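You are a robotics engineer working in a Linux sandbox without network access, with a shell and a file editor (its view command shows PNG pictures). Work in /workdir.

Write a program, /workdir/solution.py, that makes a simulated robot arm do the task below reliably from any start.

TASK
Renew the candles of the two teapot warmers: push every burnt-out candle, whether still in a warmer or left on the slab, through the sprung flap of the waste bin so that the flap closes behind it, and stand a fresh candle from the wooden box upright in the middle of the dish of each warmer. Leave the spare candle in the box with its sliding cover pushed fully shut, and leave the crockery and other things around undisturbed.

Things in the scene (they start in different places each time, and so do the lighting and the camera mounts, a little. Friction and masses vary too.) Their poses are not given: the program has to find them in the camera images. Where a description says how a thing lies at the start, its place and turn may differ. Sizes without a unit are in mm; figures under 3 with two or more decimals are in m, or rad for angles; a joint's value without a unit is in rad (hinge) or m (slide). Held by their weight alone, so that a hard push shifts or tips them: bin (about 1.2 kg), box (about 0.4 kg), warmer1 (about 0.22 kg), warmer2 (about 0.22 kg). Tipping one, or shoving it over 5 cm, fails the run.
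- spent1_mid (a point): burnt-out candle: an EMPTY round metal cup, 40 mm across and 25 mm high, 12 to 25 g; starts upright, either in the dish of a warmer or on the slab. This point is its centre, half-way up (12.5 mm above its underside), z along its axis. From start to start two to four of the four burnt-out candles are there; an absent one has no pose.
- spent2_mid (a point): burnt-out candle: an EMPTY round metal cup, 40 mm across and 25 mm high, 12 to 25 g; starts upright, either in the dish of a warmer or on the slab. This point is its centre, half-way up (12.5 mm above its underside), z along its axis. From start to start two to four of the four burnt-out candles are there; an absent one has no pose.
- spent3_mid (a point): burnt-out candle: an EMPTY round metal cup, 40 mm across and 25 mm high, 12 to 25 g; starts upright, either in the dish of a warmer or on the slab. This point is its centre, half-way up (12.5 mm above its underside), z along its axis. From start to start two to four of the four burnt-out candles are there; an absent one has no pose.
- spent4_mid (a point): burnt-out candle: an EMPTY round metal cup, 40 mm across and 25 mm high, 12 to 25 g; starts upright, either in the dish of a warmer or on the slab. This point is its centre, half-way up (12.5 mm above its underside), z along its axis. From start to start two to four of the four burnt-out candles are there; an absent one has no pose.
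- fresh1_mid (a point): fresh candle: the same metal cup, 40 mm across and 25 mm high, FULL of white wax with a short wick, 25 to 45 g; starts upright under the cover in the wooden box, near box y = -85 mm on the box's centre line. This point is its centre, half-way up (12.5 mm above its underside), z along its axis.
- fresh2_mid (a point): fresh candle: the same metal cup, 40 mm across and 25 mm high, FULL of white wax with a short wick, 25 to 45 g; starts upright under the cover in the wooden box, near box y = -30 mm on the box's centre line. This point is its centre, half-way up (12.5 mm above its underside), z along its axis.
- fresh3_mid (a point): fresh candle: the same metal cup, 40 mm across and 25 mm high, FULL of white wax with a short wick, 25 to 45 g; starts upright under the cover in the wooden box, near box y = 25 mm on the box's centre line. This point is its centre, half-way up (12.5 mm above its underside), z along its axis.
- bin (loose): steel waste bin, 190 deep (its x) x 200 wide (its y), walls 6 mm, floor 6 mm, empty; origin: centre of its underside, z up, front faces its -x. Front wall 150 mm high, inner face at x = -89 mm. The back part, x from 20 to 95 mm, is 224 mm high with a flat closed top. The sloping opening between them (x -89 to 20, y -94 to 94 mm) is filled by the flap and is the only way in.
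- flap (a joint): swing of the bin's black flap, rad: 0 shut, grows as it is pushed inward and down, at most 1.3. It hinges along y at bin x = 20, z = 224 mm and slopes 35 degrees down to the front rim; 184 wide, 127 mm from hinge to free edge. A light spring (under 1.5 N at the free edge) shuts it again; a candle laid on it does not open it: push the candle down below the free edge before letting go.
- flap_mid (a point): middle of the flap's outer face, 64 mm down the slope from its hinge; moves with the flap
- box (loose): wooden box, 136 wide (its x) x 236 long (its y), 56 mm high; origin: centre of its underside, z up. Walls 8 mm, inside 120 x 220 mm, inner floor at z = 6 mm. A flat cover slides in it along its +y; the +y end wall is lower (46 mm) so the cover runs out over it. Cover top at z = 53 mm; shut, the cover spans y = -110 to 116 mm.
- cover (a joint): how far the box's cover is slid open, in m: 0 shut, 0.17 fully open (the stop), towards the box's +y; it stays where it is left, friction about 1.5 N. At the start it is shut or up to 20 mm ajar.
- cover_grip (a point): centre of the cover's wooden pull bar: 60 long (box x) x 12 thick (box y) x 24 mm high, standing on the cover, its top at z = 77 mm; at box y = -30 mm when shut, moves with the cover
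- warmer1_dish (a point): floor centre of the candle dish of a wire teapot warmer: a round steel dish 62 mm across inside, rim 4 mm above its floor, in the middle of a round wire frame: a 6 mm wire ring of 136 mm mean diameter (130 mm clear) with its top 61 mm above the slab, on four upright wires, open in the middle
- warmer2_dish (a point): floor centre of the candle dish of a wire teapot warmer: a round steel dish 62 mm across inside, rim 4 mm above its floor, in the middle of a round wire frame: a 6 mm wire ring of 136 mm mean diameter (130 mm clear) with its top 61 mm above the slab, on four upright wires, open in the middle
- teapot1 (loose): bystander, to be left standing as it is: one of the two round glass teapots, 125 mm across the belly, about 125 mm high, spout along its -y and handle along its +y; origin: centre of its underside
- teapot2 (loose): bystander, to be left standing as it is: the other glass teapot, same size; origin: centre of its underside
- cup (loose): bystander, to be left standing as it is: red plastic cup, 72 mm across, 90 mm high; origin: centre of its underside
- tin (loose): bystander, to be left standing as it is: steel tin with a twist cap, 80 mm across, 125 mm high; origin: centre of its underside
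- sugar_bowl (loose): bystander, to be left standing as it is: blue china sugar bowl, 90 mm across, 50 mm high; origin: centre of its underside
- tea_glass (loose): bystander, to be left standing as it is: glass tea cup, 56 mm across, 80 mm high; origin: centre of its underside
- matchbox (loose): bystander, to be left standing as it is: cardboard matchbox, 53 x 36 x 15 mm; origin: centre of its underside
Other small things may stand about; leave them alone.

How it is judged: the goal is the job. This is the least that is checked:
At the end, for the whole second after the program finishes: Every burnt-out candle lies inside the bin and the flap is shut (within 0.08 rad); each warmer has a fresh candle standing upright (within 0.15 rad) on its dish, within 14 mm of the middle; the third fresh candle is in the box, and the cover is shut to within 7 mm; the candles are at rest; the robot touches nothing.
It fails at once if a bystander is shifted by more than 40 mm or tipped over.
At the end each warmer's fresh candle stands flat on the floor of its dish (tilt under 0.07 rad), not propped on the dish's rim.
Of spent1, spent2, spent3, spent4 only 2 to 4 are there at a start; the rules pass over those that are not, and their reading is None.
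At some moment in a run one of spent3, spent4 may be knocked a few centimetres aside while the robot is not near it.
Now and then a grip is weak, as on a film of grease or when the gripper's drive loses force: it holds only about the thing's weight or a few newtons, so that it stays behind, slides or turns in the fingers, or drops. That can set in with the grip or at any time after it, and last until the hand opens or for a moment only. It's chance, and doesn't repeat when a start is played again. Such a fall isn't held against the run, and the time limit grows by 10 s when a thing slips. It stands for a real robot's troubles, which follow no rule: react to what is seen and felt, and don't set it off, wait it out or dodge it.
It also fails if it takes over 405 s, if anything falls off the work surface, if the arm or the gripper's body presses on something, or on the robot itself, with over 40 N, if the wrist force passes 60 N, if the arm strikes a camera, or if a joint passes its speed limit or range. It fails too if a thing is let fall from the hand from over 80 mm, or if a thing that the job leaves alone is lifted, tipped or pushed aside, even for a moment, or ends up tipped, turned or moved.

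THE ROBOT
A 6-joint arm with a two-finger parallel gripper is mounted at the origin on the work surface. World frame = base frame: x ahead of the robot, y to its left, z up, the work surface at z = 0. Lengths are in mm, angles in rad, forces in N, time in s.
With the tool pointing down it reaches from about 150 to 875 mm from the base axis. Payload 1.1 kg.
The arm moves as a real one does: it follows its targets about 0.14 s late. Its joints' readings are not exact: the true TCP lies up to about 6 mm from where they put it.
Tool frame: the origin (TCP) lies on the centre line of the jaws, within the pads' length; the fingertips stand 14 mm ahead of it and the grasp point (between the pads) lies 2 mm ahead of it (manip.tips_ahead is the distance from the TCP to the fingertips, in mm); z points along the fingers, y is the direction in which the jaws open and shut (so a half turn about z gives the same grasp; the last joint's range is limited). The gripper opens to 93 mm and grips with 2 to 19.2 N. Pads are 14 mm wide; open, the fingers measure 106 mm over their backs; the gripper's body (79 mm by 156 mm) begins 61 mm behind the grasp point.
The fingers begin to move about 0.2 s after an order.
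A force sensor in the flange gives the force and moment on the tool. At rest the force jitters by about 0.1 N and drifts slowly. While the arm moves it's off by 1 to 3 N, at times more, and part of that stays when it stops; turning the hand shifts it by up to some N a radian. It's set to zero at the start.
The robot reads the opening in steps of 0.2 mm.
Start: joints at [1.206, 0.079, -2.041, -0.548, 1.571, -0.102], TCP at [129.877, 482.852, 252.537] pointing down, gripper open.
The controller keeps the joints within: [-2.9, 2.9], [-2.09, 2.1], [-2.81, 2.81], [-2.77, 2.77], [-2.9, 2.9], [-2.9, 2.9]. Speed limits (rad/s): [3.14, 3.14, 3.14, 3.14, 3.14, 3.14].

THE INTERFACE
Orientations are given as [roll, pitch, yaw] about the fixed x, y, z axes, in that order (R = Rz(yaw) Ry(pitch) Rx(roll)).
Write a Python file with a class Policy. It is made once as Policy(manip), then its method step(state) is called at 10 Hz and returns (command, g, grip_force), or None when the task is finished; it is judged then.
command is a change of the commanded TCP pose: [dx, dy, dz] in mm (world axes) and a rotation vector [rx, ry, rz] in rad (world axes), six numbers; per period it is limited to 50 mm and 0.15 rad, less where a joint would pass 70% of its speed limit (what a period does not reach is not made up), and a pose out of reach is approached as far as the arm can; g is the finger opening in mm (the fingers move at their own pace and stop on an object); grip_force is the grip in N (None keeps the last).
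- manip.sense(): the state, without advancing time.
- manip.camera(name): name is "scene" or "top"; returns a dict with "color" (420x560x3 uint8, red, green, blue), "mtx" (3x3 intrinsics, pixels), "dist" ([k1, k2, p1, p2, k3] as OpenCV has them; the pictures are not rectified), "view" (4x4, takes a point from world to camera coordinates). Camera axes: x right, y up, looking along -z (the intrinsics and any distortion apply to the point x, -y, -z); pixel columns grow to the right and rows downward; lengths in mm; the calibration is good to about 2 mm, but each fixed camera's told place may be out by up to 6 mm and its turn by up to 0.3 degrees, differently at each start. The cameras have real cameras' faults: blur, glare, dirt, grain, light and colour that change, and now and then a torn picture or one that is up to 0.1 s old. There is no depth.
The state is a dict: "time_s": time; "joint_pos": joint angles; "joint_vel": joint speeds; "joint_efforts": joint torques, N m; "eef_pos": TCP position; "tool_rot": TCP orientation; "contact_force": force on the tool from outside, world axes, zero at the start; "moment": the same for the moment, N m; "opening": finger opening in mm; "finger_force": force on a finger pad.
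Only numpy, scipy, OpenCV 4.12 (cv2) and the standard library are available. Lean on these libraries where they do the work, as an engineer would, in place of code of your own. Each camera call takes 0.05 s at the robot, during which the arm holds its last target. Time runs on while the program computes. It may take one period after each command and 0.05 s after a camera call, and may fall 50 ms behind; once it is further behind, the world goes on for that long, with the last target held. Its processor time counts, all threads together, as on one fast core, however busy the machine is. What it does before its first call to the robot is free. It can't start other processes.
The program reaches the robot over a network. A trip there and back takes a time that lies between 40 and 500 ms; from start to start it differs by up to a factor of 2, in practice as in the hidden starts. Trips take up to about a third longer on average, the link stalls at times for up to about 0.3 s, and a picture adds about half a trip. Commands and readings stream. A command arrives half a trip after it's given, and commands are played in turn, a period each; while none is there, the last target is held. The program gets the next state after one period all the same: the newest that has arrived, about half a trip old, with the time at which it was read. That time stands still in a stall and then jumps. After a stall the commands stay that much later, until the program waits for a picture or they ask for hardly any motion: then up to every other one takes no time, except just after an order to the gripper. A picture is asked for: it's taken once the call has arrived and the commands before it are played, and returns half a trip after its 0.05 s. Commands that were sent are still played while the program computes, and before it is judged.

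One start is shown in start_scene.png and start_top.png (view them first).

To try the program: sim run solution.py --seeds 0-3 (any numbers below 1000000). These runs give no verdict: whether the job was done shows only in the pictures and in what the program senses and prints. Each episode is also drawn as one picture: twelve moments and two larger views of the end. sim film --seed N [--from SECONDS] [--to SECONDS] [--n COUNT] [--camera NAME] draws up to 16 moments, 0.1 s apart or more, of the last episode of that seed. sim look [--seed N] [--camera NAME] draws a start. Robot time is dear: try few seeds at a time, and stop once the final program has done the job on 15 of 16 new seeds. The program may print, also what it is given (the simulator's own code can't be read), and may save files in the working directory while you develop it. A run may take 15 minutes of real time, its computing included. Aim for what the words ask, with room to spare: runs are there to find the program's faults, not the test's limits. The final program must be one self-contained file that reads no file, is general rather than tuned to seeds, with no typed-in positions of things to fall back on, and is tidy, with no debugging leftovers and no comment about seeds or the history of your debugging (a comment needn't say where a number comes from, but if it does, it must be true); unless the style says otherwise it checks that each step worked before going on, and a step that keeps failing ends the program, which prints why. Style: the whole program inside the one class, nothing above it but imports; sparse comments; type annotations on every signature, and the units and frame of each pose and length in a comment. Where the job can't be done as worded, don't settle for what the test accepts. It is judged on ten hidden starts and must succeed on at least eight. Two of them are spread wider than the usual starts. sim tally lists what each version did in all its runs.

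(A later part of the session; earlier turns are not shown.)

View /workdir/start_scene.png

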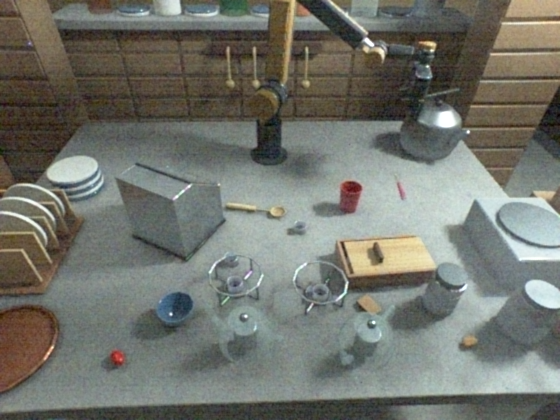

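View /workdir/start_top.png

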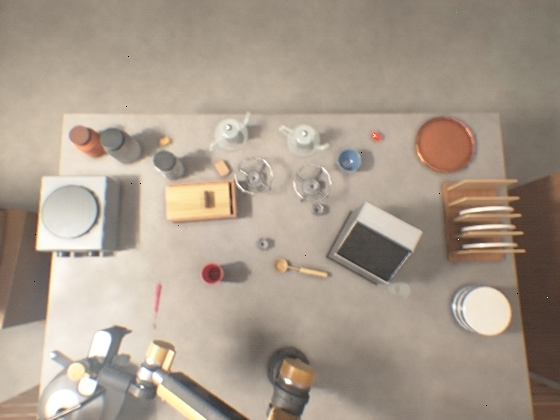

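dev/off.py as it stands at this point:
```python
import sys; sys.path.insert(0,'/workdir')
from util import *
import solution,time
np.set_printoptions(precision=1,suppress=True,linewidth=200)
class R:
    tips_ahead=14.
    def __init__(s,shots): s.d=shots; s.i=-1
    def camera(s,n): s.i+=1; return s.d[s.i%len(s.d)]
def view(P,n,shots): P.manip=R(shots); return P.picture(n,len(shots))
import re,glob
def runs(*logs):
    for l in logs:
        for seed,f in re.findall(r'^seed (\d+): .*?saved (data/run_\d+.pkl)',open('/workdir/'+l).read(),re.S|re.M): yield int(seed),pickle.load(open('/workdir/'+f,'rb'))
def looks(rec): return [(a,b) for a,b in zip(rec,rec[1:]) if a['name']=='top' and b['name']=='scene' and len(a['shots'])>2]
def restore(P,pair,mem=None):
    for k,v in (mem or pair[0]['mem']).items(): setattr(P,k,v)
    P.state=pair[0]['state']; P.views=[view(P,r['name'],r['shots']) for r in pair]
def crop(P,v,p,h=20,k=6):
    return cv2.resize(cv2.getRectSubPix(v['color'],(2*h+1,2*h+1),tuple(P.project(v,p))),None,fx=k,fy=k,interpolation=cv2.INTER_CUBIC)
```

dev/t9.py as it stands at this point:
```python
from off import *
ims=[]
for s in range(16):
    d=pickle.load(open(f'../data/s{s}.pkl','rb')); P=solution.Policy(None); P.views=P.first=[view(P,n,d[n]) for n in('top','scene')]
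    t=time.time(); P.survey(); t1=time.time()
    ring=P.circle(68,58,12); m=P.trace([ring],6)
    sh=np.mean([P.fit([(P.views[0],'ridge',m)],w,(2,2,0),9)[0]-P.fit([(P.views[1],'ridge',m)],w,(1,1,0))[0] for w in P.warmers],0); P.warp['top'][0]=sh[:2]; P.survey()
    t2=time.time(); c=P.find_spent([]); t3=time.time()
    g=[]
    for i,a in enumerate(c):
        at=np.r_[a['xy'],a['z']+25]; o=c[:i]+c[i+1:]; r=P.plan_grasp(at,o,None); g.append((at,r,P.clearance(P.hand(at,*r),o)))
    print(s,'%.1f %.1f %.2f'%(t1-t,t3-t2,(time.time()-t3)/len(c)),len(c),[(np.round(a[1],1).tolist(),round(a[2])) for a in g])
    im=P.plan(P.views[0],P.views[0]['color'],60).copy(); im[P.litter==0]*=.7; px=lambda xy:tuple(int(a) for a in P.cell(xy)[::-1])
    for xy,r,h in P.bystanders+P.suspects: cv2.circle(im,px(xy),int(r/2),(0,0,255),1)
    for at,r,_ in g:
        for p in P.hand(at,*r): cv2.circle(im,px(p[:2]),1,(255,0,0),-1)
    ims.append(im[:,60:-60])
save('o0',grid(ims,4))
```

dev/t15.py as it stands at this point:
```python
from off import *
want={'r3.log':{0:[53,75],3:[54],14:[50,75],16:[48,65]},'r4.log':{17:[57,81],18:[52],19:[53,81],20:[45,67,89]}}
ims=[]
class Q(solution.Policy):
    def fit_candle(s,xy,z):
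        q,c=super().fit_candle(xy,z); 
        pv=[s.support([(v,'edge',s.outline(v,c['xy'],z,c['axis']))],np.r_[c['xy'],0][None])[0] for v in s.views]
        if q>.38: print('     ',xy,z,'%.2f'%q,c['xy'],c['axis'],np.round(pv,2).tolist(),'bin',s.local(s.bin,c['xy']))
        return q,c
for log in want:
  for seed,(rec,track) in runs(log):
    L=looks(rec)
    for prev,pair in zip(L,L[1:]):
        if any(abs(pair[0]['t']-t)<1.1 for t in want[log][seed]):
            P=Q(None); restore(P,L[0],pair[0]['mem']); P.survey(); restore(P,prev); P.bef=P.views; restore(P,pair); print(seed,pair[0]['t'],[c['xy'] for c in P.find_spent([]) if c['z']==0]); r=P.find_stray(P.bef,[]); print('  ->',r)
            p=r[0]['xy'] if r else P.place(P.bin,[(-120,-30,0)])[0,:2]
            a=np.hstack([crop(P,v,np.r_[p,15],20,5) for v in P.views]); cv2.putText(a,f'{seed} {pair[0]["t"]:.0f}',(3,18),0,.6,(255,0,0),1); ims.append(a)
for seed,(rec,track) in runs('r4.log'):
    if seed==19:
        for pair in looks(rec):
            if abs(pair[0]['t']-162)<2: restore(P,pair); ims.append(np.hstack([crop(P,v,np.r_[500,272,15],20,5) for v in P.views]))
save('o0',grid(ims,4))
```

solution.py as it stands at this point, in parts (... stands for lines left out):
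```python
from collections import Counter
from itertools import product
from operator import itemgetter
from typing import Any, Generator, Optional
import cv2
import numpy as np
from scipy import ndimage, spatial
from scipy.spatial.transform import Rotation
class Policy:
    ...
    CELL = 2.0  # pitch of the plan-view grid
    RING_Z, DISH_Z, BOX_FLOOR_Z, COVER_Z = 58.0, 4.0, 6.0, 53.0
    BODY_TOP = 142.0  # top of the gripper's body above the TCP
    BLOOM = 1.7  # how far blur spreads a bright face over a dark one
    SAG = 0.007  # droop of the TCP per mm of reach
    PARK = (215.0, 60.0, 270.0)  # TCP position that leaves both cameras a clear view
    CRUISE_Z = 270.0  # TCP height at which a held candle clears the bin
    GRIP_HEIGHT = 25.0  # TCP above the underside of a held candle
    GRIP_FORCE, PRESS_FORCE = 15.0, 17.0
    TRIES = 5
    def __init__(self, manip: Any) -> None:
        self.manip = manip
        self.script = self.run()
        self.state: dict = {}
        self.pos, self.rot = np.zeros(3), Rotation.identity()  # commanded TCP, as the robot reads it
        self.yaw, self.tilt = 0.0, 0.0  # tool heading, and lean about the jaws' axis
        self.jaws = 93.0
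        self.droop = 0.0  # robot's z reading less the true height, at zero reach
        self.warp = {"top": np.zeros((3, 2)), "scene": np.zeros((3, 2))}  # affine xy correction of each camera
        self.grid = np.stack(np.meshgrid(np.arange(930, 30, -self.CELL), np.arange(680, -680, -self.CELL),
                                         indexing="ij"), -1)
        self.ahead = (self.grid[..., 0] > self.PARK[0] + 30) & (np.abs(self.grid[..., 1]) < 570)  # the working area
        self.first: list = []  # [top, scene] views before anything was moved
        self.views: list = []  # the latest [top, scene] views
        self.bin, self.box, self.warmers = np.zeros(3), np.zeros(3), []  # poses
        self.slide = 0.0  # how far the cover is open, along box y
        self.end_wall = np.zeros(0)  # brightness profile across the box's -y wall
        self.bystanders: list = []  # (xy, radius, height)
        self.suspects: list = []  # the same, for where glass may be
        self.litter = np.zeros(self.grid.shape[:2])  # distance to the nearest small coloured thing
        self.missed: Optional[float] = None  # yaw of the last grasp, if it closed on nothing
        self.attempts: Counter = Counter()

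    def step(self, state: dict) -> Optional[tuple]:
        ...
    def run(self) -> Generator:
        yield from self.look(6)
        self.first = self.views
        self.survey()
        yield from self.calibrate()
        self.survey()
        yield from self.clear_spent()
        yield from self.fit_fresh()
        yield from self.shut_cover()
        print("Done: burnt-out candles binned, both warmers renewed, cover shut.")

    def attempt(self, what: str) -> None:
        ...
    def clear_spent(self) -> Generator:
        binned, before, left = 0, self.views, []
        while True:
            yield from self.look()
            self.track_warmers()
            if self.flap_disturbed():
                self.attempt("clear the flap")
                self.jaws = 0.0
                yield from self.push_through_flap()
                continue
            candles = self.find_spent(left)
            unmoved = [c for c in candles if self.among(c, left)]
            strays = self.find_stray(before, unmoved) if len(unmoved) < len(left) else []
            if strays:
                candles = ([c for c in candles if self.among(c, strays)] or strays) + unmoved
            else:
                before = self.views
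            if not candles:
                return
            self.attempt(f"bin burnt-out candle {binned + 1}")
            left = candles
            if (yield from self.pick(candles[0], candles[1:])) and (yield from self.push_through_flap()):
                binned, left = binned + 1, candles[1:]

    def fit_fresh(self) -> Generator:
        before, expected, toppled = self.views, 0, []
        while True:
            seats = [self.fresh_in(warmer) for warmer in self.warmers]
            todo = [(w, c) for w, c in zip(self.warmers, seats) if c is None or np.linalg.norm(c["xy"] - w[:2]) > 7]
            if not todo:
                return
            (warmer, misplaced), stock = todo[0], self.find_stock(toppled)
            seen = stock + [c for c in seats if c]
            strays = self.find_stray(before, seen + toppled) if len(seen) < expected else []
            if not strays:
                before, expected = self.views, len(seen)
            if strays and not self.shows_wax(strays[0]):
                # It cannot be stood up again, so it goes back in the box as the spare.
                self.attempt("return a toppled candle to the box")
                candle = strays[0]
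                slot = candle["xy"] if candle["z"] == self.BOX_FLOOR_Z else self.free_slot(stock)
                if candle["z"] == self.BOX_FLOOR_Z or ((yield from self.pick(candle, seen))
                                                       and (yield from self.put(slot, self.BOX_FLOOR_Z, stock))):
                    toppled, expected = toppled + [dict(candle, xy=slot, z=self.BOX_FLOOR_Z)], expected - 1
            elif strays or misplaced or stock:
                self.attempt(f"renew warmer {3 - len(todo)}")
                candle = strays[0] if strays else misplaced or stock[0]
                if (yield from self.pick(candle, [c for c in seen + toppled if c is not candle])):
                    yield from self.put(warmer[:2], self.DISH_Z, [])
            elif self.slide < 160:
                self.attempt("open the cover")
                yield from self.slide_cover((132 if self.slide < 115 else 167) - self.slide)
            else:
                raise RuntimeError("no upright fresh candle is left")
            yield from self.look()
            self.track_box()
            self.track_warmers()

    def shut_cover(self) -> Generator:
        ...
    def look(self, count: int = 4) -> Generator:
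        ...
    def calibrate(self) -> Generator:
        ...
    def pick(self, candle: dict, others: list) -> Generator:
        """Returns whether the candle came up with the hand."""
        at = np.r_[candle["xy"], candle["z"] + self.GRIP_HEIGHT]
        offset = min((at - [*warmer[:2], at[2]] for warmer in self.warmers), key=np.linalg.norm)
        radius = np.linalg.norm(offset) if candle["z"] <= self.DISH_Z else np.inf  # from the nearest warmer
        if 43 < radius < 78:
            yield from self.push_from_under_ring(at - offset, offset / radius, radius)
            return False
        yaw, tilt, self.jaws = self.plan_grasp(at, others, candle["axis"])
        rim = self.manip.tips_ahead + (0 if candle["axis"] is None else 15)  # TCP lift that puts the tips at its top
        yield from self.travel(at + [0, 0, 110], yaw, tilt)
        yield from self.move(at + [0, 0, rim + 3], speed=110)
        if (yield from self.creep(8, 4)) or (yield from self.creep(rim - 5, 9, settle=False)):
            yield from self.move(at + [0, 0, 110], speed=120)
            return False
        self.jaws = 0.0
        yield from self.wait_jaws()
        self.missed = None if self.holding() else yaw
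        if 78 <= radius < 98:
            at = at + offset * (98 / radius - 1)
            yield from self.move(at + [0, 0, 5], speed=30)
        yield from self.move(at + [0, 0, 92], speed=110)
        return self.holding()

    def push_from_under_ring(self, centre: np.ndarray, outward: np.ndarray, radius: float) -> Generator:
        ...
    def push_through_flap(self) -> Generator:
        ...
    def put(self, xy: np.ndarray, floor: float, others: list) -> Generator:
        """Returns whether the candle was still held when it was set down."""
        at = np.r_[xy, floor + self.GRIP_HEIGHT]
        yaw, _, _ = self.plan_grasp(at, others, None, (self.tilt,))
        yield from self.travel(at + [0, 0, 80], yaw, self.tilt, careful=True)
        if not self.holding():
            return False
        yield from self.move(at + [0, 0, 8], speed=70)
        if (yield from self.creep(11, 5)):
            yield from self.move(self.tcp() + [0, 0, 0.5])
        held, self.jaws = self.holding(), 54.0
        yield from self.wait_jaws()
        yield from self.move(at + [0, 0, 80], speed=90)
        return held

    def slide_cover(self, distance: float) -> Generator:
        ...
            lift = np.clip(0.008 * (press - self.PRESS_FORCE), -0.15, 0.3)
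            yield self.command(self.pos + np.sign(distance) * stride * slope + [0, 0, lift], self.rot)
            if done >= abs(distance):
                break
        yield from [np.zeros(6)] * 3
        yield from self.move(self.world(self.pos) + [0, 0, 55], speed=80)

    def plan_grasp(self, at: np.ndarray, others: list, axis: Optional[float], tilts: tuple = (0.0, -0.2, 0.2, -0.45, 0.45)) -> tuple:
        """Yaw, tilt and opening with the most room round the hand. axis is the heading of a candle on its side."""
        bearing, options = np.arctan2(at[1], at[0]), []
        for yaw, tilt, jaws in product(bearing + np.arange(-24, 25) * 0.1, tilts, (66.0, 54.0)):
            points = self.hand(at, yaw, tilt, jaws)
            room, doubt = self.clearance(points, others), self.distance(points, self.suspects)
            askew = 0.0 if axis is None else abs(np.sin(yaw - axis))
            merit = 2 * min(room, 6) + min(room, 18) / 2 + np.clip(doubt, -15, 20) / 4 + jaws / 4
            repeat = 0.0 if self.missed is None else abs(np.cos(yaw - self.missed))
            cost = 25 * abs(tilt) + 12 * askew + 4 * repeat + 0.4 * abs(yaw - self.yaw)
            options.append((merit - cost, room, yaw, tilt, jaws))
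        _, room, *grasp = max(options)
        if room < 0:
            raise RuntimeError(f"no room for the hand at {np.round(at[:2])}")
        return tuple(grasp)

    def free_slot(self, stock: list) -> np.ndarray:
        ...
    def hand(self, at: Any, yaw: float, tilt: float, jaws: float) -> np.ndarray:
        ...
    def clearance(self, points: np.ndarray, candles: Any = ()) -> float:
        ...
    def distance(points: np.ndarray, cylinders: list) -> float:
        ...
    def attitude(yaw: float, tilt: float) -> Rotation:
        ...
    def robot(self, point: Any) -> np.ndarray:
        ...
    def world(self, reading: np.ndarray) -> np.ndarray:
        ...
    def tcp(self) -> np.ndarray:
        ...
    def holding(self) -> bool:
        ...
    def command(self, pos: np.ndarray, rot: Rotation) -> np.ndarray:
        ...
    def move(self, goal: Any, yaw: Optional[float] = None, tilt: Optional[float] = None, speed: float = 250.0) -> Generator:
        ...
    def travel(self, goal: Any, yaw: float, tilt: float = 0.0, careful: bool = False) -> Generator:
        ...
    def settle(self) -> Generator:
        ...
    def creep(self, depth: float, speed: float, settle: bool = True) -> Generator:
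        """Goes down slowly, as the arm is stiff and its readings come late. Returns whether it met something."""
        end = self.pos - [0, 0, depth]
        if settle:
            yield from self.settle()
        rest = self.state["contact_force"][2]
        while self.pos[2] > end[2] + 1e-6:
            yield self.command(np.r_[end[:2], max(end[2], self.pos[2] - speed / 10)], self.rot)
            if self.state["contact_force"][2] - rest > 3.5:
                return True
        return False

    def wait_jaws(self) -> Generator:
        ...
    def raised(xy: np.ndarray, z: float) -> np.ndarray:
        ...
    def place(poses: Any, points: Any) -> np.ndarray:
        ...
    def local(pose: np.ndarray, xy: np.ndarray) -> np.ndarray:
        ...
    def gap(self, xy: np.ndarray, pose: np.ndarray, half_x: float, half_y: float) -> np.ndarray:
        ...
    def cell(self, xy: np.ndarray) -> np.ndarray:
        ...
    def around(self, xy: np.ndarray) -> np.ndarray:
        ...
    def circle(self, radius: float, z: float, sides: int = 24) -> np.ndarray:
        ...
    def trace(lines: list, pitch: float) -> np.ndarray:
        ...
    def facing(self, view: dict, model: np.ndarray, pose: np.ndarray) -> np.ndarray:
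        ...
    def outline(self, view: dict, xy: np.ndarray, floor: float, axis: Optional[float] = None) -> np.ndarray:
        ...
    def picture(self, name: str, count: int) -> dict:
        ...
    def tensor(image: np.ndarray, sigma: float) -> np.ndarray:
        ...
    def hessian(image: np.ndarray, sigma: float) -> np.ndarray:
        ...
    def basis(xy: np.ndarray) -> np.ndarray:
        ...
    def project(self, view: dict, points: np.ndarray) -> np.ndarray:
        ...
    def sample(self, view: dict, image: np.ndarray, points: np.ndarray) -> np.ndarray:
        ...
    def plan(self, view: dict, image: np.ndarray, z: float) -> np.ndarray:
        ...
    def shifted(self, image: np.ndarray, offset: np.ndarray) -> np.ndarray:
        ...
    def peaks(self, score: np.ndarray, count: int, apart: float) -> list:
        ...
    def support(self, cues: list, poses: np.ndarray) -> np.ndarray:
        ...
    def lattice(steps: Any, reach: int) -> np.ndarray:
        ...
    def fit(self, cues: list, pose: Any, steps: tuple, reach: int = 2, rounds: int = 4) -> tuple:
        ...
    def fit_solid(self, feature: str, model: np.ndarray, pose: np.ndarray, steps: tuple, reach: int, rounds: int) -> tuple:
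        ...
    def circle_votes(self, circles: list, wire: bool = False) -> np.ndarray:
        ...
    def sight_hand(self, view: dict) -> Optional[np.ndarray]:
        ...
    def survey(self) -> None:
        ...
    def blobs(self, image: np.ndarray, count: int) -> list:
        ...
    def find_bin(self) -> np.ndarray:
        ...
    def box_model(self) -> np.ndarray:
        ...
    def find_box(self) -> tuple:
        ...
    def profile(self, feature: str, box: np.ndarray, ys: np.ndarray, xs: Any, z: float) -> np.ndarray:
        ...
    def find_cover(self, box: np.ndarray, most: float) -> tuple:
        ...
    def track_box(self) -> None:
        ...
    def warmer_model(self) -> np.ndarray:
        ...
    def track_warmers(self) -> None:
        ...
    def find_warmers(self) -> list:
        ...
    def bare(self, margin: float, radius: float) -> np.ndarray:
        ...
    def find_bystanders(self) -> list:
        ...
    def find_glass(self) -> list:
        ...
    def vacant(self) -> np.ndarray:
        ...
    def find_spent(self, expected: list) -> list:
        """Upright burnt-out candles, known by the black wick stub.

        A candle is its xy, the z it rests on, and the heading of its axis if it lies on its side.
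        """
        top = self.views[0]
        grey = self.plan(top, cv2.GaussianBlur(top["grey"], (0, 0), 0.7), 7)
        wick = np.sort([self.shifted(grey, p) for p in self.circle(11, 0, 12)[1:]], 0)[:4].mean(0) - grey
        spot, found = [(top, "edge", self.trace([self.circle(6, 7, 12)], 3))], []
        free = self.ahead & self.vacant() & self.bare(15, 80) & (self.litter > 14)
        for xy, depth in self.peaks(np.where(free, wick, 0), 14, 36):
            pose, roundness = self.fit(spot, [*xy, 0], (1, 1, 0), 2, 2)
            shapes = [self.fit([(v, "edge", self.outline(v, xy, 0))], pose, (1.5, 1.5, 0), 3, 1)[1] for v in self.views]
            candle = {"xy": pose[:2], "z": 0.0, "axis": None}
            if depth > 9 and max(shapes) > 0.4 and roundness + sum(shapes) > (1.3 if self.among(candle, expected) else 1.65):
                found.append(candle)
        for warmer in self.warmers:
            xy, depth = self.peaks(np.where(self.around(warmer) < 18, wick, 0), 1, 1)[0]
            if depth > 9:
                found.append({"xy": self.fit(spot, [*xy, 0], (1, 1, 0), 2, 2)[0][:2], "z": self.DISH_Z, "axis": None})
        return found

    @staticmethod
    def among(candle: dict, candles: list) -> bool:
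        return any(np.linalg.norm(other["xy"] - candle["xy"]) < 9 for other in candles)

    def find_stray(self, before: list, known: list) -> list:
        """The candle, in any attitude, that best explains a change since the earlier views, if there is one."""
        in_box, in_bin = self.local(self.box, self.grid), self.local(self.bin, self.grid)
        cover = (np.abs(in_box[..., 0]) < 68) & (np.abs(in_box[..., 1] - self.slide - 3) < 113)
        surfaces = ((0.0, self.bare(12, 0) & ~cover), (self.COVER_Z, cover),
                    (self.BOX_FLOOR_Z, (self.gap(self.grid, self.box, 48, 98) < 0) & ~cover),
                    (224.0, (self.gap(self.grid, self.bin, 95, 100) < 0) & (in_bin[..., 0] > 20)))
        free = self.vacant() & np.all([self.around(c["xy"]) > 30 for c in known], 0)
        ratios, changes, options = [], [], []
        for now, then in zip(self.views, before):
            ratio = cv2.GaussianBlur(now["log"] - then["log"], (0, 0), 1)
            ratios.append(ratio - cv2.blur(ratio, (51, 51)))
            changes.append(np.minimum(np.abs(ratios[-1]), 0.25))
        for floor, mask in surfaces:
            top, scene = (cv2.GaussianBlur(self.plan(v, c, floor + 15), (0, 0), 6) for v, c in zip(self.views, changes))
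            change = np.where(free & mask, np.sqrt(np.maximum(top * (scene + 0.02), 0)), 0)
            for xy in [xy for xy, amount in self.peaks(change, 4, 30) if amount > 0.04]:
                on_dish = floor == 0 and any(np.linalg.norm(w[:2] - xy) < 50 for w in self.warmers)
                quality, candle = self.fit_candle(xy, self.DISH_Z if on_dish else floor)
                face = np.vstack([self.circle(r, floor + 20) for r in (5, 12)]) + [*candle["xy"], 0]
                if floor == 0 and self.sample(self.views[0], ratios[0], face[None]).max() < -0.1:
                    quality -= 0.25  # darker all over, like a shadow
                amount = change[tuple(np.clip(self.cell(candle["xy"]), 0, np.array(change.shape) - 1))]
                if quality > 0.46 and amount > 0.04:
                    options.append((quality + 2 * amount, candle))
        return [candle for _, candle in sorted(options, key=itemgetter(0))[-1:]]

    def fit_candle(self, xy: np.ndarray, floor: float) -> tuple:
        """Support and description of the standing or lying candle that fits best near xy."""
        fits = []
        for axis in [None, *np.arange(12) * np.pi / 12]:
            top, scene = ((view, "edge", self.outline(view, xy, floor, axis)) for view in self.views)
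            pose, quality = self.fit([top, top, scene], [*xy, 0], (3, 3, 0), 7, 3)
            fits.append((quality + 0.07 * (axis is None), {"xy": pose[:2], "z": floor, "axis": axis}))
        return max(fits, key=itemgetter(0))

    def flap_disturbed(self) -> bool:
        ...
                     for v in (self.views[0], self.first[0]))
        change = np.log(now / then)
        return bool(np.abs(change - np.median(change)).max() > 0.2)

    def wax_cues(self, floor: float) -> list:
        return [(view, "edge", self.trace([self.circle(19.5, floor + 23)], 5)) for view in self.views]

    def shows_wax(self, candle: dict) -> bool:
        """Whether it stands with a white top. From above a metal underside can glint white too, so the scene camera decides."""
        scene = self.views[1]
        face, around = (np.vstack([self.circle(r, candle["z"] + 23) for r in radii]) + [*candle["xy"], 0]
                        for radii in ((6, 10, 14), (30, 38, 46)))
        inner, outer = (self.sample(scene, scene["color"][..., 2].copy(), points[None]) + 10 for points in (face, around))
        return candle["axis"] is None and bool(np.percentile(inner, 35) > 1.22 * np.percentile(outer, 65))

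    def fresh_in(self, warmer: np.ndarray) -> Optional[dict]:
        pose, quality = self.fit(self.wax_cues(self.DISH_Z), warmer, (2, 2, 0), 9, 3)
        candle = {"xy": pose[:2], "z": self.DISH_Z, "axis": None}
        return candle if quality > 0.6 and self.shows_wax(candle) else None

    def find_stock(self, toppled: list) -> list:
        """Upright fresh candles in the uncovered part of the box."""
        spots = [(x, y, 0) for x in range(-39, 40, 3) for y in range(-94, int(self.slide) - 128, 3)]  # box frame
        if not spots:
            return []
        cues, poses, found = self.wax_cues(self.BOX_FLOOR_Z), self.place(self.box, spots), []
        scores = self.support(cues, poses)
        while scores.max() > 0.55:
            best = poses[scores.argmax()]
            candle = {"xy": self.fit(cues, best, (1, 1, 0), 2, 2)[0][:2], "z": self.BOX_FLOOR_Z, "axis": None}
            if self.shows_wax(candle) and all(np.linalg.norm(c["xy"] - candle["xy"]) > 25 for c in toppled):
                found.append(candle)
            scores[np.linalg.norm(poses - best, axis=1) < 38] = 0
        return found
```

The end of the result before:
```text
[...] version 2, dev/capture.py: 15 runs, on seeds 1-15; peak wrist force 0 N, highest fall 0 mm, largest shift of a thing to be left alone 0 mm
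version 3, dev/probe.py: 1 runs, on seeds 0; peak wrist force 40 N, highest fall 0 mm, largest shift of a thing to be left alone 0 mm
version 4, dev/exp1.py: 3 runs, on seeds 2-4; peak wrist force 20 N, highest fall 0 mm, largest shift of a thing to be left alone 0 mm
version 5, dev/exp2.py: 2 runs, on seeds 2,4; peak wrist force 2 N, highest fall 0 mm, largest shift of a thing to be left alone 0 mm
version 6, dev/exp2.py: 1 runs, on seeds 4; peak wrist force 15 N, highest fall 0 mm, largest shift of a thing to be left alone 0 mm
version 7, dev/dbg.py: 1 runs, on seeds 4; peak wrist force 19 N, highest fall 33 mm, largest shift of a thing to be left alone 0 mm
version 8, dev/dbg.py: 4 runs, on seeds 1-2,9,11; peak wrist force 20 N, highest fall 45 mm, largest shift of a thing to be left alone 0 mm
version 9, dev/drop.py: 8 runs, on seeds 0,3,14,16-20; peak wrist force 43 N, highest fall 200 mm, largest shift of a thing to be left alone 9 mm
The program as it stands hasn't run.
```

```bash
cd /workdir && cp solution.py dev/solution_v9.py && python3 - <<'E'
s=open('solution.py').read()
def rep(a,b):
    global s
    assert s.count(a)==1,(s.count(a),a)
    s=s.replace(a,b)
rep('''        self.attempts: Counter = Counter()
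''','''        self.empty: list = []  # supposed candles where the jaws closed on nothing
        self.wax = 0.0  # whiteness of the fresh candles as they were first seen
        self.unseen = 0  # candles that went missing and were not found again
        self.attempts: Counter = Counter()
''')
rep('''        print("Done: burnt-out candles binned, both warmers renewed, cover shut.")
''','''        if self.unseen:
            raise RuntimeError(f"the rest is done, but {self.unseen} candle(s) went missing and were not seen again")
        print("Done: burnt-out candles binned, both warmers renewed, cover shut.")
''')
rep('''            unmoved = [c for c in candles if self.among(c, left)]
            strays = self.find_stray(before, unmoved) if len(unmoved) < len(left) else []
            if strays:
                candles = ([c for c in candles if self.among(c, strays)] or strays) + unmoved
            else:
                before = self.views
            if not candles:
''','''            strays = self.find_stray(before, candles) if len(candles) < len(left) else []
            if not strays:
                before, self.unseen = self.views, max(0, self.unseen + len(left) - len(candles))
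            candles = strays + candles
            if not candles:
''')
rep('''            if not strays:
                before, expected = self.views, len(seen)
            if strays and not self.shows_wax(strays[0]):
''','''            if not strays:
                self.unseen += max(0, expected - len(seen))
                before, expected = self.views, len(seen)
            if stock and not self.wax:
                self.wax = min(map(self.whiteness, stock))
            if strays and not self.shows_wax(strays[0]):
''')
rep('''        yaw, tilt, self.jaws = self.plan_grasp(at, others, candle["axis"])
''','''        if self.gap(at[:2], self.bin, 95, 100) < 19:
            aside = at + self.circle(6, 0)
            at = aside[self.gap(aside[:, :2], self.bin, 95, 100).argmax()]
        yaw, tilt, self.jaws = self.plan_grasp(at, others, candle["axis"])
''')
rep('''        self.missed = None if self.holding() else yaw
''','''        if not self.holding():
            self.empty.append(candle)
''')
rep('''        self.missed: Optional[float] = None  # yaw of the last grasp, if it closed on nothing
''','')
rep('''            repeat = 0.0 if self.missed is None else abs(np.cos(yaw - self.missed))
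            cost = 25 * abs(tilt) + 12 * askew + 4 * repeat + 0.4 * abs(yaw - self.yaw)
''','''            cost = 25 * abs(tilt) + 12 * askew + 0.4 * abs(yaw - self.yaw)
''')
rep('''        if not self.holding():
            return False
        yield from self.move(at + [0, 0, 8], speed=70)
        if (yield from self.creep(11, 5)):
            yield from self.move(self.tcp() + [0, 0, 0.5])
''','''        for height, speed in ((32, 80), (12, 40)):  # in stages, so that emptied fingers stop above a dropped candle
            if self.holding():
                yield from self.move(at + [0, 0, height], speed=speed)
                yield from self.settle()
        if not self.holding():
            return False
        if (yield from self.creep(self.tcp()[2] - at[2] + 3, 5, settle=False)):
            yield from self.move(self.tcp() + [0, 0, 0.5])
''')
rep('''        rest = self.state["contact_force"][2]
        while''','''        rest, loaded = self.state["contact_force"][2], self.holding()
        while''')
rep('''            if self.state["contact_force"][2] - rest > 3.5:
''','''            if self.state["contact_force"][2] - rest > 3.5 or loaded and not self.holding():
''')
rep('''Goes down slowly, as the arm is stiff and its readings come late. Returns whether it met something.''','''Goes down slowly, as the arm is stiff and its readings come late. Returns whether it had to stop short.''')
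rep('''    def plan_grasp(self, at: np.ndarray, others: list, axis: Optional[float], tilts: tuple = (0.0, -0.2, 0.2, -0.45, 0.45)) -> tuple:
''','''    def plan_grasp(self, at: np.ndarray, others: list, axis: Optional[float], tilts: tuple = TILTS) -> tuple:
''')
rep('''    TRIES = 5
''','''    TILTS = (0.0, -0.2, 0.2, -0.32, 0.32, -0.45, 0.45)  # leans of the hand to choose from
    TRIES = 5
''')
rep('np.arange(-24, 25) * 0.1','np.arange(-26, 27) * 0.1')
rep('if room < 0:','if room < -2:')
rep('''        spot, found = [(top, "edge", self.trace([self.circle(6, 7, 12)], 3))], []
''','''        spot, options, found = [(top, "edge", self.trace([self.circle(6, 7, 12)], 3))], [], []
''')
rep('''            candle = {"xy": pose[:2], "z": 0.0, "axis": None}
            if depth > 9 and max(shapes) > 0.4 and roundness + sum(shapes) > (1.3 if self.among(candle, expected) else 1.65):
                found.append(candle)
''','''            centre, floor, slab = (np.median(self.sample(top, top["grey"], self.place([pose], self.circle(radius, 7))))
                                   for radius in (0.1, 8, 30))
            score = roundness + sum(shapes) + min((floor - centre) / max(slab - centre, 1), 0.7)
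            candle = {"xy": pose[:2], "z": 0.0, "axis": None}
            least_depth, least_score = (9, 1.8) if self.among(candle, expected) else (12, 2.25)
            if depth > least_depth and score > least_score and max(shapes) > 0.33 and not self.among(candle, self.empty):
                options.append((score, candle))
        for _, candle in sorted(options, key=itemgetter(0), reverse=True):
            if not self.among(candle, found, 37):
                found.append(candle)
''')
rep('''    def among(candle: dict, candles: list) -> bool:
        return any(np.linalg.norm(other["xy"] - candle["xy"]) < 9 for other in candles)
''','''    def among(candle: dict, candles: list, within: float = 9.0) -> bool:
        return any(np.linalg.norm(other["xy"] - candle["xy"]) < within for other in candles)

    def unhidden(self, view: dict, points: np.ndarray) -> np.ndarray:
        """Whether the camera's sight of the world points passes clear of the bin."""
        clear = np.ones(points.shape[:-1], bool)
        for z in np.arange(20, 225, 17):
            part = (z - points[..., 2:]) / (view["eye"][2] - points[..., 2:])
            ray = (points + part * (view["eye"] - points))[..., :2]
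            below = z < 224 + 0.7 * (self.local(self.bin, ray)[..., 0] - 20)
            clear &= ~((part[..., 0] > 0) & below & (self.gap(ray, self.bin, 95, 100) < 0))
        return clear
''')
rep('''            change = np.where(free & mask, np.sqrt(np.maximum(top * (scene + 0.02), 0)), 0)
''','''            top_sees, scene_sees = (self.unhidden(v, self.raised(self.grid[mask], floor + 12)) for v in self.views)
            top, scene = np.where(top_sees, top[mask], scene[mask]), np.where(scene_sees, scene[mask], top[mask])
            change = np.zeros(mask.shape)
            change[mask] = np.sqrt(np.maximum(top * (scene + 0.02), 0)) * free[mask] * (top_sees | scene_sees)
''')
rep('''                if quality > 0.46 and amount > 0.04:
''','''                if quality > 0.46 and amount > 0.04 and not self.among(candle, self.empty, 4):
''')
rep('''        fits = []
        for axis in [None, *np.arange(12) * np.pi / 12]:
            top, scene = ((view, "edge", self.outline(view, xy, floor, axis)) for view in self.views)
            pose, quality = self.fit([top, top, scene], [*xy, 0], (3, 3, 0), 7, 3)
''','''        fits, views = [], [view for view in self.views if self.unhidden(view, np.r_[xy, floor + 12])] or self.views
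        for axis in [None, *np.arange(12) * np.pi / 12]:
            cues = [(view, "edge", self.outline(view, xy, floor, axis)) for view in views]
            pose, quality = self.fit(cues[:1] + cues, [*xy, 0], (3, 3, 0), 7, 3)
''')
rep('''    def shows_wax(self, candle: dict) -> bool:
        """Whether it stands with a white top. From above a metal underside can glint white too, so the scene camera decides."""
        scene = self.views[1]
        face, around = (np.vstack([self.circle(r, candle["z"] + 23) for r in radii]) + [*candle["xy"], 0]
                        for radii in ((6, 10, 14), (30, 38, 46)))
        inner, outer = (self.sample(scene, scene["color"][..., 2].copy(), points[None]) + 10 for points in (face, around))
        return candle["axis"] is None and bool(np.percentile(inner, 35) > 1.22 * np.percentile(outer, 65))
''','''    def blue(self, points: np.ndarray) -> np.ndarray:
        """Blue level in the scene camera. From above a metal underside can glint as white as wax."""
        return self.sample(self.views[1], self.views[1]["color"][..., 2].copy(), points) + 10

    def rings(self, candle: dict, radii: tuple) -> np.ndarray:
        return np.array([self.circle(radius, candle["z"] + 23) for radius in radii]) + [*candle["xy"], 0]

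    def whiteness(self, candle: dict) -> float:
        """Brightness of the candle's top over that of the slab."""
        slab = self.blue(self.raised(self.grid[::8, ::8], 0))[self.ahead[::8, ::8]]
        return float(np.median(self.blue(self.rings(candle, (9, 12, 14)))) / np.median(slab))

    def shows_wax(self, candle: dict, share: float = 0.8) -> bool:
        """Whether it stands with a top brighter than what is round it, and at least that share as white as wax."""
        face, around = self.blue(self.rings(candle, (6, 10, 14))), self.blue(self.rings(candle, (30, 38, 46)))
        bright = np.percentile(face, 35) > 1.22 * np.percentile(around, 65)
        return bool(candle["axis"] is None and bright and self.whiteness(candle) > share * self.wax)
''')
rep('quality > 0.6 and self.shows_wax(candle) else None','quality > 0.6 and self.shows_wax(candle, 0.7) else None')
rep('''all(np.linalg.norm(c["xy"] - candle["xy"]) > 25 for c in toppled)''','''not self.among(candle, toppled, 25)''')
open('solution.py','w').write(s)
E
cat > dev/t18.py <<'E'
from off import *
for seed,(rec,track) in runs(*sys.argv[1:]):
    P=solution.Policy(None); L=looks(rec); o=[]
    for pair in L[1:]:
        if pair[0]['t']<70: continue
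        restore(P,pair); sl=P.find_cover(P.box,185)[0]
        P.slide=sl; st=P.find_stock([]) if sl>60 else []
        se=[c for c in map(P.fresh_in,P.warmers) if c]
        if st or se: o.append('%.0f box %s dish %s'%(pair[0]['t'],[round(P.whiteness(c),2) for c in st],[round(P.whiteness(c),2) for c in se]))
    print(seed,*o,sep='\n   ')
    for s,t,xy in((0,53,(521.5,-200.5)),(14,50,(474,33.5)),(16,48,(422,102)),(16,65,(480,126.5)),(19,53,(262,-55)),(19,162,(520,292.7))):
        for pair in L:
            if s==seed and abs(pair[0]['t']-t)<1.2: restore(P,pair); print('  X ',s,t,P.whiteness(dict(xy=np.array(xy),z=0)))
E
cd dev; python3 t18.py r1.log r2.log r3.log r4.log; python3 t9.py; python3 t15.py
```

```text
4
   98 box [1.55, 1.54] dish []
   120 box [1.52] dish [1.52]
   142 box [] dish [1.54, 1.47]
   159 box [] dish [1.5, 1.48]
1
   114 box [1.54, 1.53] dish []
   128 box [1.48, 1.43] dish []
   150 box [1.47] dish [1.47]
   171 box [] dish [1.5, 1.57]
   187 box [] dish [1.49, 1.59]
   199 box [] dish [1.49, 1.58]
2
   111 box [1.59, 1.53] dish []
   132 box [1.52] dish [1.47]
   151 box [] dish [1.46, 1.54]
   166 box [] dish [1.46, 1.53]
   177 box [] dish [1.46, 1.53]
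9
   135 box [1.68, 1.61] dish []
   156 box [1.59] dish [1.67]
   176 box [] dish [1.69, 1.64]
   193 box [] dish [1.67, 1.62]
   206 box [] dish [1.67, 1.63]
11
   118 box [1.83, 1.77] dish []
   137 box [1.76] dish [1.77]
   157 box [] dish [1.77, 1.84]
   173 box [] dish [1.74, 1.8]
0
   137 box [1.59, 1.55] dish []
   153 box [1.51] dish []
   177 box [1.53] dish [1.56]
   198 box [] dish [1.55, 1.59]
   216 box [] dish [1.51, 1.57]
  X  0 53 1.1197469234466553
3
14
  X  14 50 1.0732522010803223
16
  X  16 48 1.044575810432434
  X  16 65 1.1706382036209106
17
   147 box [1.45, 1.44] dish []
   172 box [1.45] dish [1.46]
   193 box [1.43] dish [1.45]
   216 box [] dish [1.44, 1.41]
   233 box [] dish [1.45, 1.43]
18
19
   145 box [1.64, 1.61] dish []
   162 box [1.58, 1.07] dish []
   185 box [1.07] dish [1.6]
   206 box [] dish [1.59, 1.5]
   223 box [] dish [1.57, 1.48]
  X  19 53 1.1119052171707153
  X  19 162 1.0121487379074097
20
   153 box [1.75, 1.75] dish []
   177 box [1.74] dish [1.72]
   198 box [] dish [1.73, 1.73]
   216 box [] dish [1.71, 1.72]
0 2.7 0.2 0.25 2 [([-0.0, 0.0, 66.0], 40), ([-0.0, 0.0, 66.0], 19)]
1 2.4 0.2 0.28 3 [([0.0, 0.0, 66.0], 56), ([-0.0, 0.0, 66.0], 19), ([-0.0, 0.0, 66.0], 20)]
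2 2.8 0.2 0.28 3 [([0.4, 0.0, 66.0], 25), ([0.8, 0.0, 66.0], 20), ([0.0, 0.0, 66.0], 19)]
3 2.8 0.2 0.26 2 [([-0.0, 0.0, 66.0], 40), ([0.0, 0.0, 66.0], 19)]
4 2.7 0.2 0.27 2 [([-0.0, 0.0, 66.0], 39), ([0.5, 0.0, 66.0], 19)]
5 2.7 0.2 0.30 3 [([0.0, 0.0, 66.0], 35), ([0.9, 0.0, 66.0], 18), ([0.0, 0.0, 66.0], 19)]
6 3.0 0.3 0.29 4 [([-0.6, 0.0, 66.0], 18), ([-0.0, 0.0, 66.0], 34), ([0.8, 0.0, 66.0], 18), ([-0.5, 0.0, 66.0], 20)]
7 3.2 0.2 0.30 4 [([0.9, 0.0, 66.0], 45), ([-0.9, 0.0, 66.0], 19), ([0.0, 0.0, 66.0], 19), ([-0.0, 0.0, 66.0], 18)]
8 3.1 0.2 0.27 3 [([-0.7, 0.0, 66.0], 24), ([0.0, 0.0, 66.0], 30), ([-0.9, 0.0, 66.0], 18)]
9 2.9 0.2 0.30 4 [([-0.0, 0.0, 66.0], 50), ([0.2, 0.0, 66.0], 27), ([-0.0, 0.0, 66.0], 19), ([-0.1, 0.0, 66.0], 18)]
10 3.0 0.3 0.28 3 [([0.0, 0.0, 66.0], 26), ([0.0, 0.0, 66.0], 19), ([-0.0, 0.0, 66.0], 18)]
11 3.1 0.2 0.24 3 [([0.0, 0.0, 66.0], 21), ([0.0, 0.0, 66.0], 19), ([0.0, 0.0, 66.0], 21)]
12 2.5 0.2 0.28 4 [([-0.0, 0.0, 66.0], 56), ([-0.3, 0.0, 66.0], 48), ([0.7, 0.0, 66.0], 18), ([-0.1, 0.0, 66.0], 16)]
13 3.1 0.2 0.28 4 [([0.4, 0.0, 66.0], 21), ([0.4, 0.0, 66.0], 19), ([0.4, 0.0, 66.0], 18), ([0.0, 0.0, 66.0], 19)]
14 3.1 0.2 0.28 2 [([-0.0, 0.0, 66.0], 35), ([0.7, 0.0, 66.0], 18)]
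15 2.9 0.2 0.28 3 [([-0.0, 0.0, 66.0], 59), ([0.7, 0.0, 66.0], 18), ([-0.1, 0.0, 66.0], 18)]
0 52.9667 []
      [ 520. -198.] 0.0 1.25 [ 520.8 -200.2] None [1.55, 0.44] bin [-162.6   90.6]
      [ 532. -226.] 0.0 1.25 [ 521.5 -200.5] None [1.56, 0.43] bin [-161.9   91. ]
      [ 506. -164.] 0.0 0.47 [ 524.  -189.5] 2.8797932657906435 [0.6, 0.19] bin [-168.9   99.9]
      [ 550. -200.] 0.0 1.11 [ 524.5 -200.8] None [1.35, 0.48] bin [-159.8   93.2]
  -> [{'xy': array([ 521.5, -200.5]), 'z': 0.0, 'axis': None}]
0 75.15 [array([ 424. , -264.5])]
      [ 430. -300.] 0.0 1.10 [ 426.2 -293.2] None [1.03, -0.26] bin [-149.5  -41.3]
      [ 432. -264.] 0.0 0.58 [ 423.8 -264. ] None [0.55, 0.42] bin [-173.8  -24.9]
  -> [{'xy': array([ 426.2, -293.2]), 'z': 0.0, 'axis': None}]
3 54.4917 []
      [486.  68.] 0.0 0.41 [482.2  76.2] 1.5707963267948966 [0.45, 0.32] bin [-220.3  340.1]
      [  70. -588.] 0.0 0.72 [  66.2 -573. ] None [0.84, 0.28] bin [-234.7 -430.8]
      [460.  84.] 0.0 0.44 [476.5 106.5] 1.5707963267948966 [0.5, 0.31] bin [-241.   362.9]
  -> [{'xy': array([  66.2, -573. ]), 'z': 0.0, 'axis': None}]
14 50.1583 []
      [468.   8.] 0.0 0.80 [474.   33.5] None [0.88, 0.44] bin [-192.3  374.7]
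      [ 504. -110.] 0.0 0.50 [ 525.8 -124.2] 2.356194490192345 [0.53, 0.46] bin [-85.2 247.8]
  -> [{'xy': array([474. ,  33.5]), 'z': 0.0, 'axis': None}]
14 75.4917 []
      [ 394. -344.] 0.0 0.77 [ 397.8 -338.8] 1.5707963267948966 [0.77, 0.04] bin [-123.4    1. ]
      [ 378. -370.] 0.0 0.79 [ 386.2 -375.2] None [0.72, -0.0] bin [-120.4  -37.2]
      [ 420. -326.] 0.0 0.77 [ 397.5 -339.5] 1.5707963267948966 [0.77, 0.05] bin [-123.4    0.2]
      [522. 348.] 53.0 0.43 [513.8 343.5] 1.5707963267948966 [0.49, 0.31] bin [-271.7  677. ]
  -> [{'xy': array([ 386.2, -375.2]), 'z': 0.0, 'axis': None}]
16 48.175 [array([469.5, 104. ])]
      [418.  80.] 0.0 1.26 [421.8 101.8] None [1.56, 0.21] bin [-386.9  319.3]
  -> [{'xy': array([421.8, 101.8]), 'z': 0.0, 'axis': None}]
16 65.2583 []
      [478. 122.] 0.0 1.31 [480.2 126.5] None [1.64, 0.45] bin [-358.2  376. ]
      [458.  84.] 0.0 0.57 [463.2 109.5] None [0.68, 0.14] bin [-360.2  352. ]
      [488.  92.] 0.0 0.58 [465.5 112.2] None [0.65, 0.23] bin [-360.3  355.6]
      [504. 138.] 0.0 1.31 [480.  126.8] None [1.63, 0.46] bin [-358.6  376. ]
  -> [{'xy': array([480.2, 126.5]), 'z': 0.0, 'axis': None}]
17 57.2583 [array([ 413.5, -210.5])]
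      [ 414. -210.] 0.0 0.69 [ 414.8 -212.2] None [0.8, 0.26] bin [-207.7    6. ]
      [ 446. -216.] 0.0 0.65 [ 420.5 -213. ] None [0.63, 0.42] bin [-202.7    9. ]
      [ 424. -240.] 0.0 0.62 [ 421.  -239.2] None [0.89, -0.14] bin [-185.9  -11.1]
  -> [{'xy': array([ 414.8, -212.2]), 'z': 0.0, 'axis': None}]
17 80.8083 [array([281.5, -89.5])]
      [288. -94.] 0.0 1.06 [278.2 -93.2] None [1.29, 0.4] bin [-388.6   12.9]
      [ 292. -124.] 0.0 0.68 [ 283.8 -109. ] None [0.78, 0.24] bin [-374.5    4.1]
  -> [{'xy': array([278.2, -93.2]), 'z': 0.0, 'axis': None}]
18 52.0833 [array([403. ,  82.5])]
      [ 430. -332.] 0.0 0.83 [ 405.2 -354.5] 2.356194490192345 [0.85, 0.13] bin [-106.5   -0.5]
      [ 404. -350.] 0.0 0.86 [ 404.  -355.2] 2.356194490192345 [0.86, 0.12] bin [-106.7   -2. ]
  -> []
19 53.05 []
      [270. -72.] 0.0 1.36 [262.5 -56.2] None [1.89, 0.32] bin [-328.4  -20.3]
      [258. -44.] 0.0 1.50 [261.8 -55.2] None [1.94, 0.29] bin [-329.6  -20.3]
  -> [{'xy': array([261.8, -55.2]), 'z': 0.0, 'axis': None}]
19 80.725 []
      [ 346. -174.] 0.0 0.84 [ 339.2 -150.8] None [0.91, 0.5] bin [-206.7  -22.7]
      [ 330. -148.] 0.0 0.82 [ 339. -151.] None [0.88, 0.5] bin [-206.6  -23. ]
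  -> [{'xy': array([ 339.2, -150.8]), 'z': 0.0, 'axis': None}]
20 45.2083 [array([461., -26.])]
  -> []
20 67.025 []
      [ 304. -134.] 0.0 0.85 [ 289.  -110.8] None [1.13, 0.1] bin [-283.1    0.1]
      [ 330. -118.] 0.0 0.56 [334.5 -93.2] 2.8797932657906435 [0.69, 0.23] bin [-254.8   39.8]
  -> [{'xy': array([ 289. , -110.8]), 'z': 0.0, 'axis': None}]
20 89.1917 []
      [ 366. -298.] 0.0 0.80 [ 373.5 -298.8] None [0.73, -0.19] bin [-109.  -110.2]
      [ 370. -268.] 0.0 0.97 [ 368.5 -259.8] 1.3089969389957472 [0.97, -0.19] bin [-134.7  -80.4]
  -> [{'xy': array([ 368.5, -259.8]), 'z': 0.0, 'axis': np.float64(1.3089969389957472)}]
```

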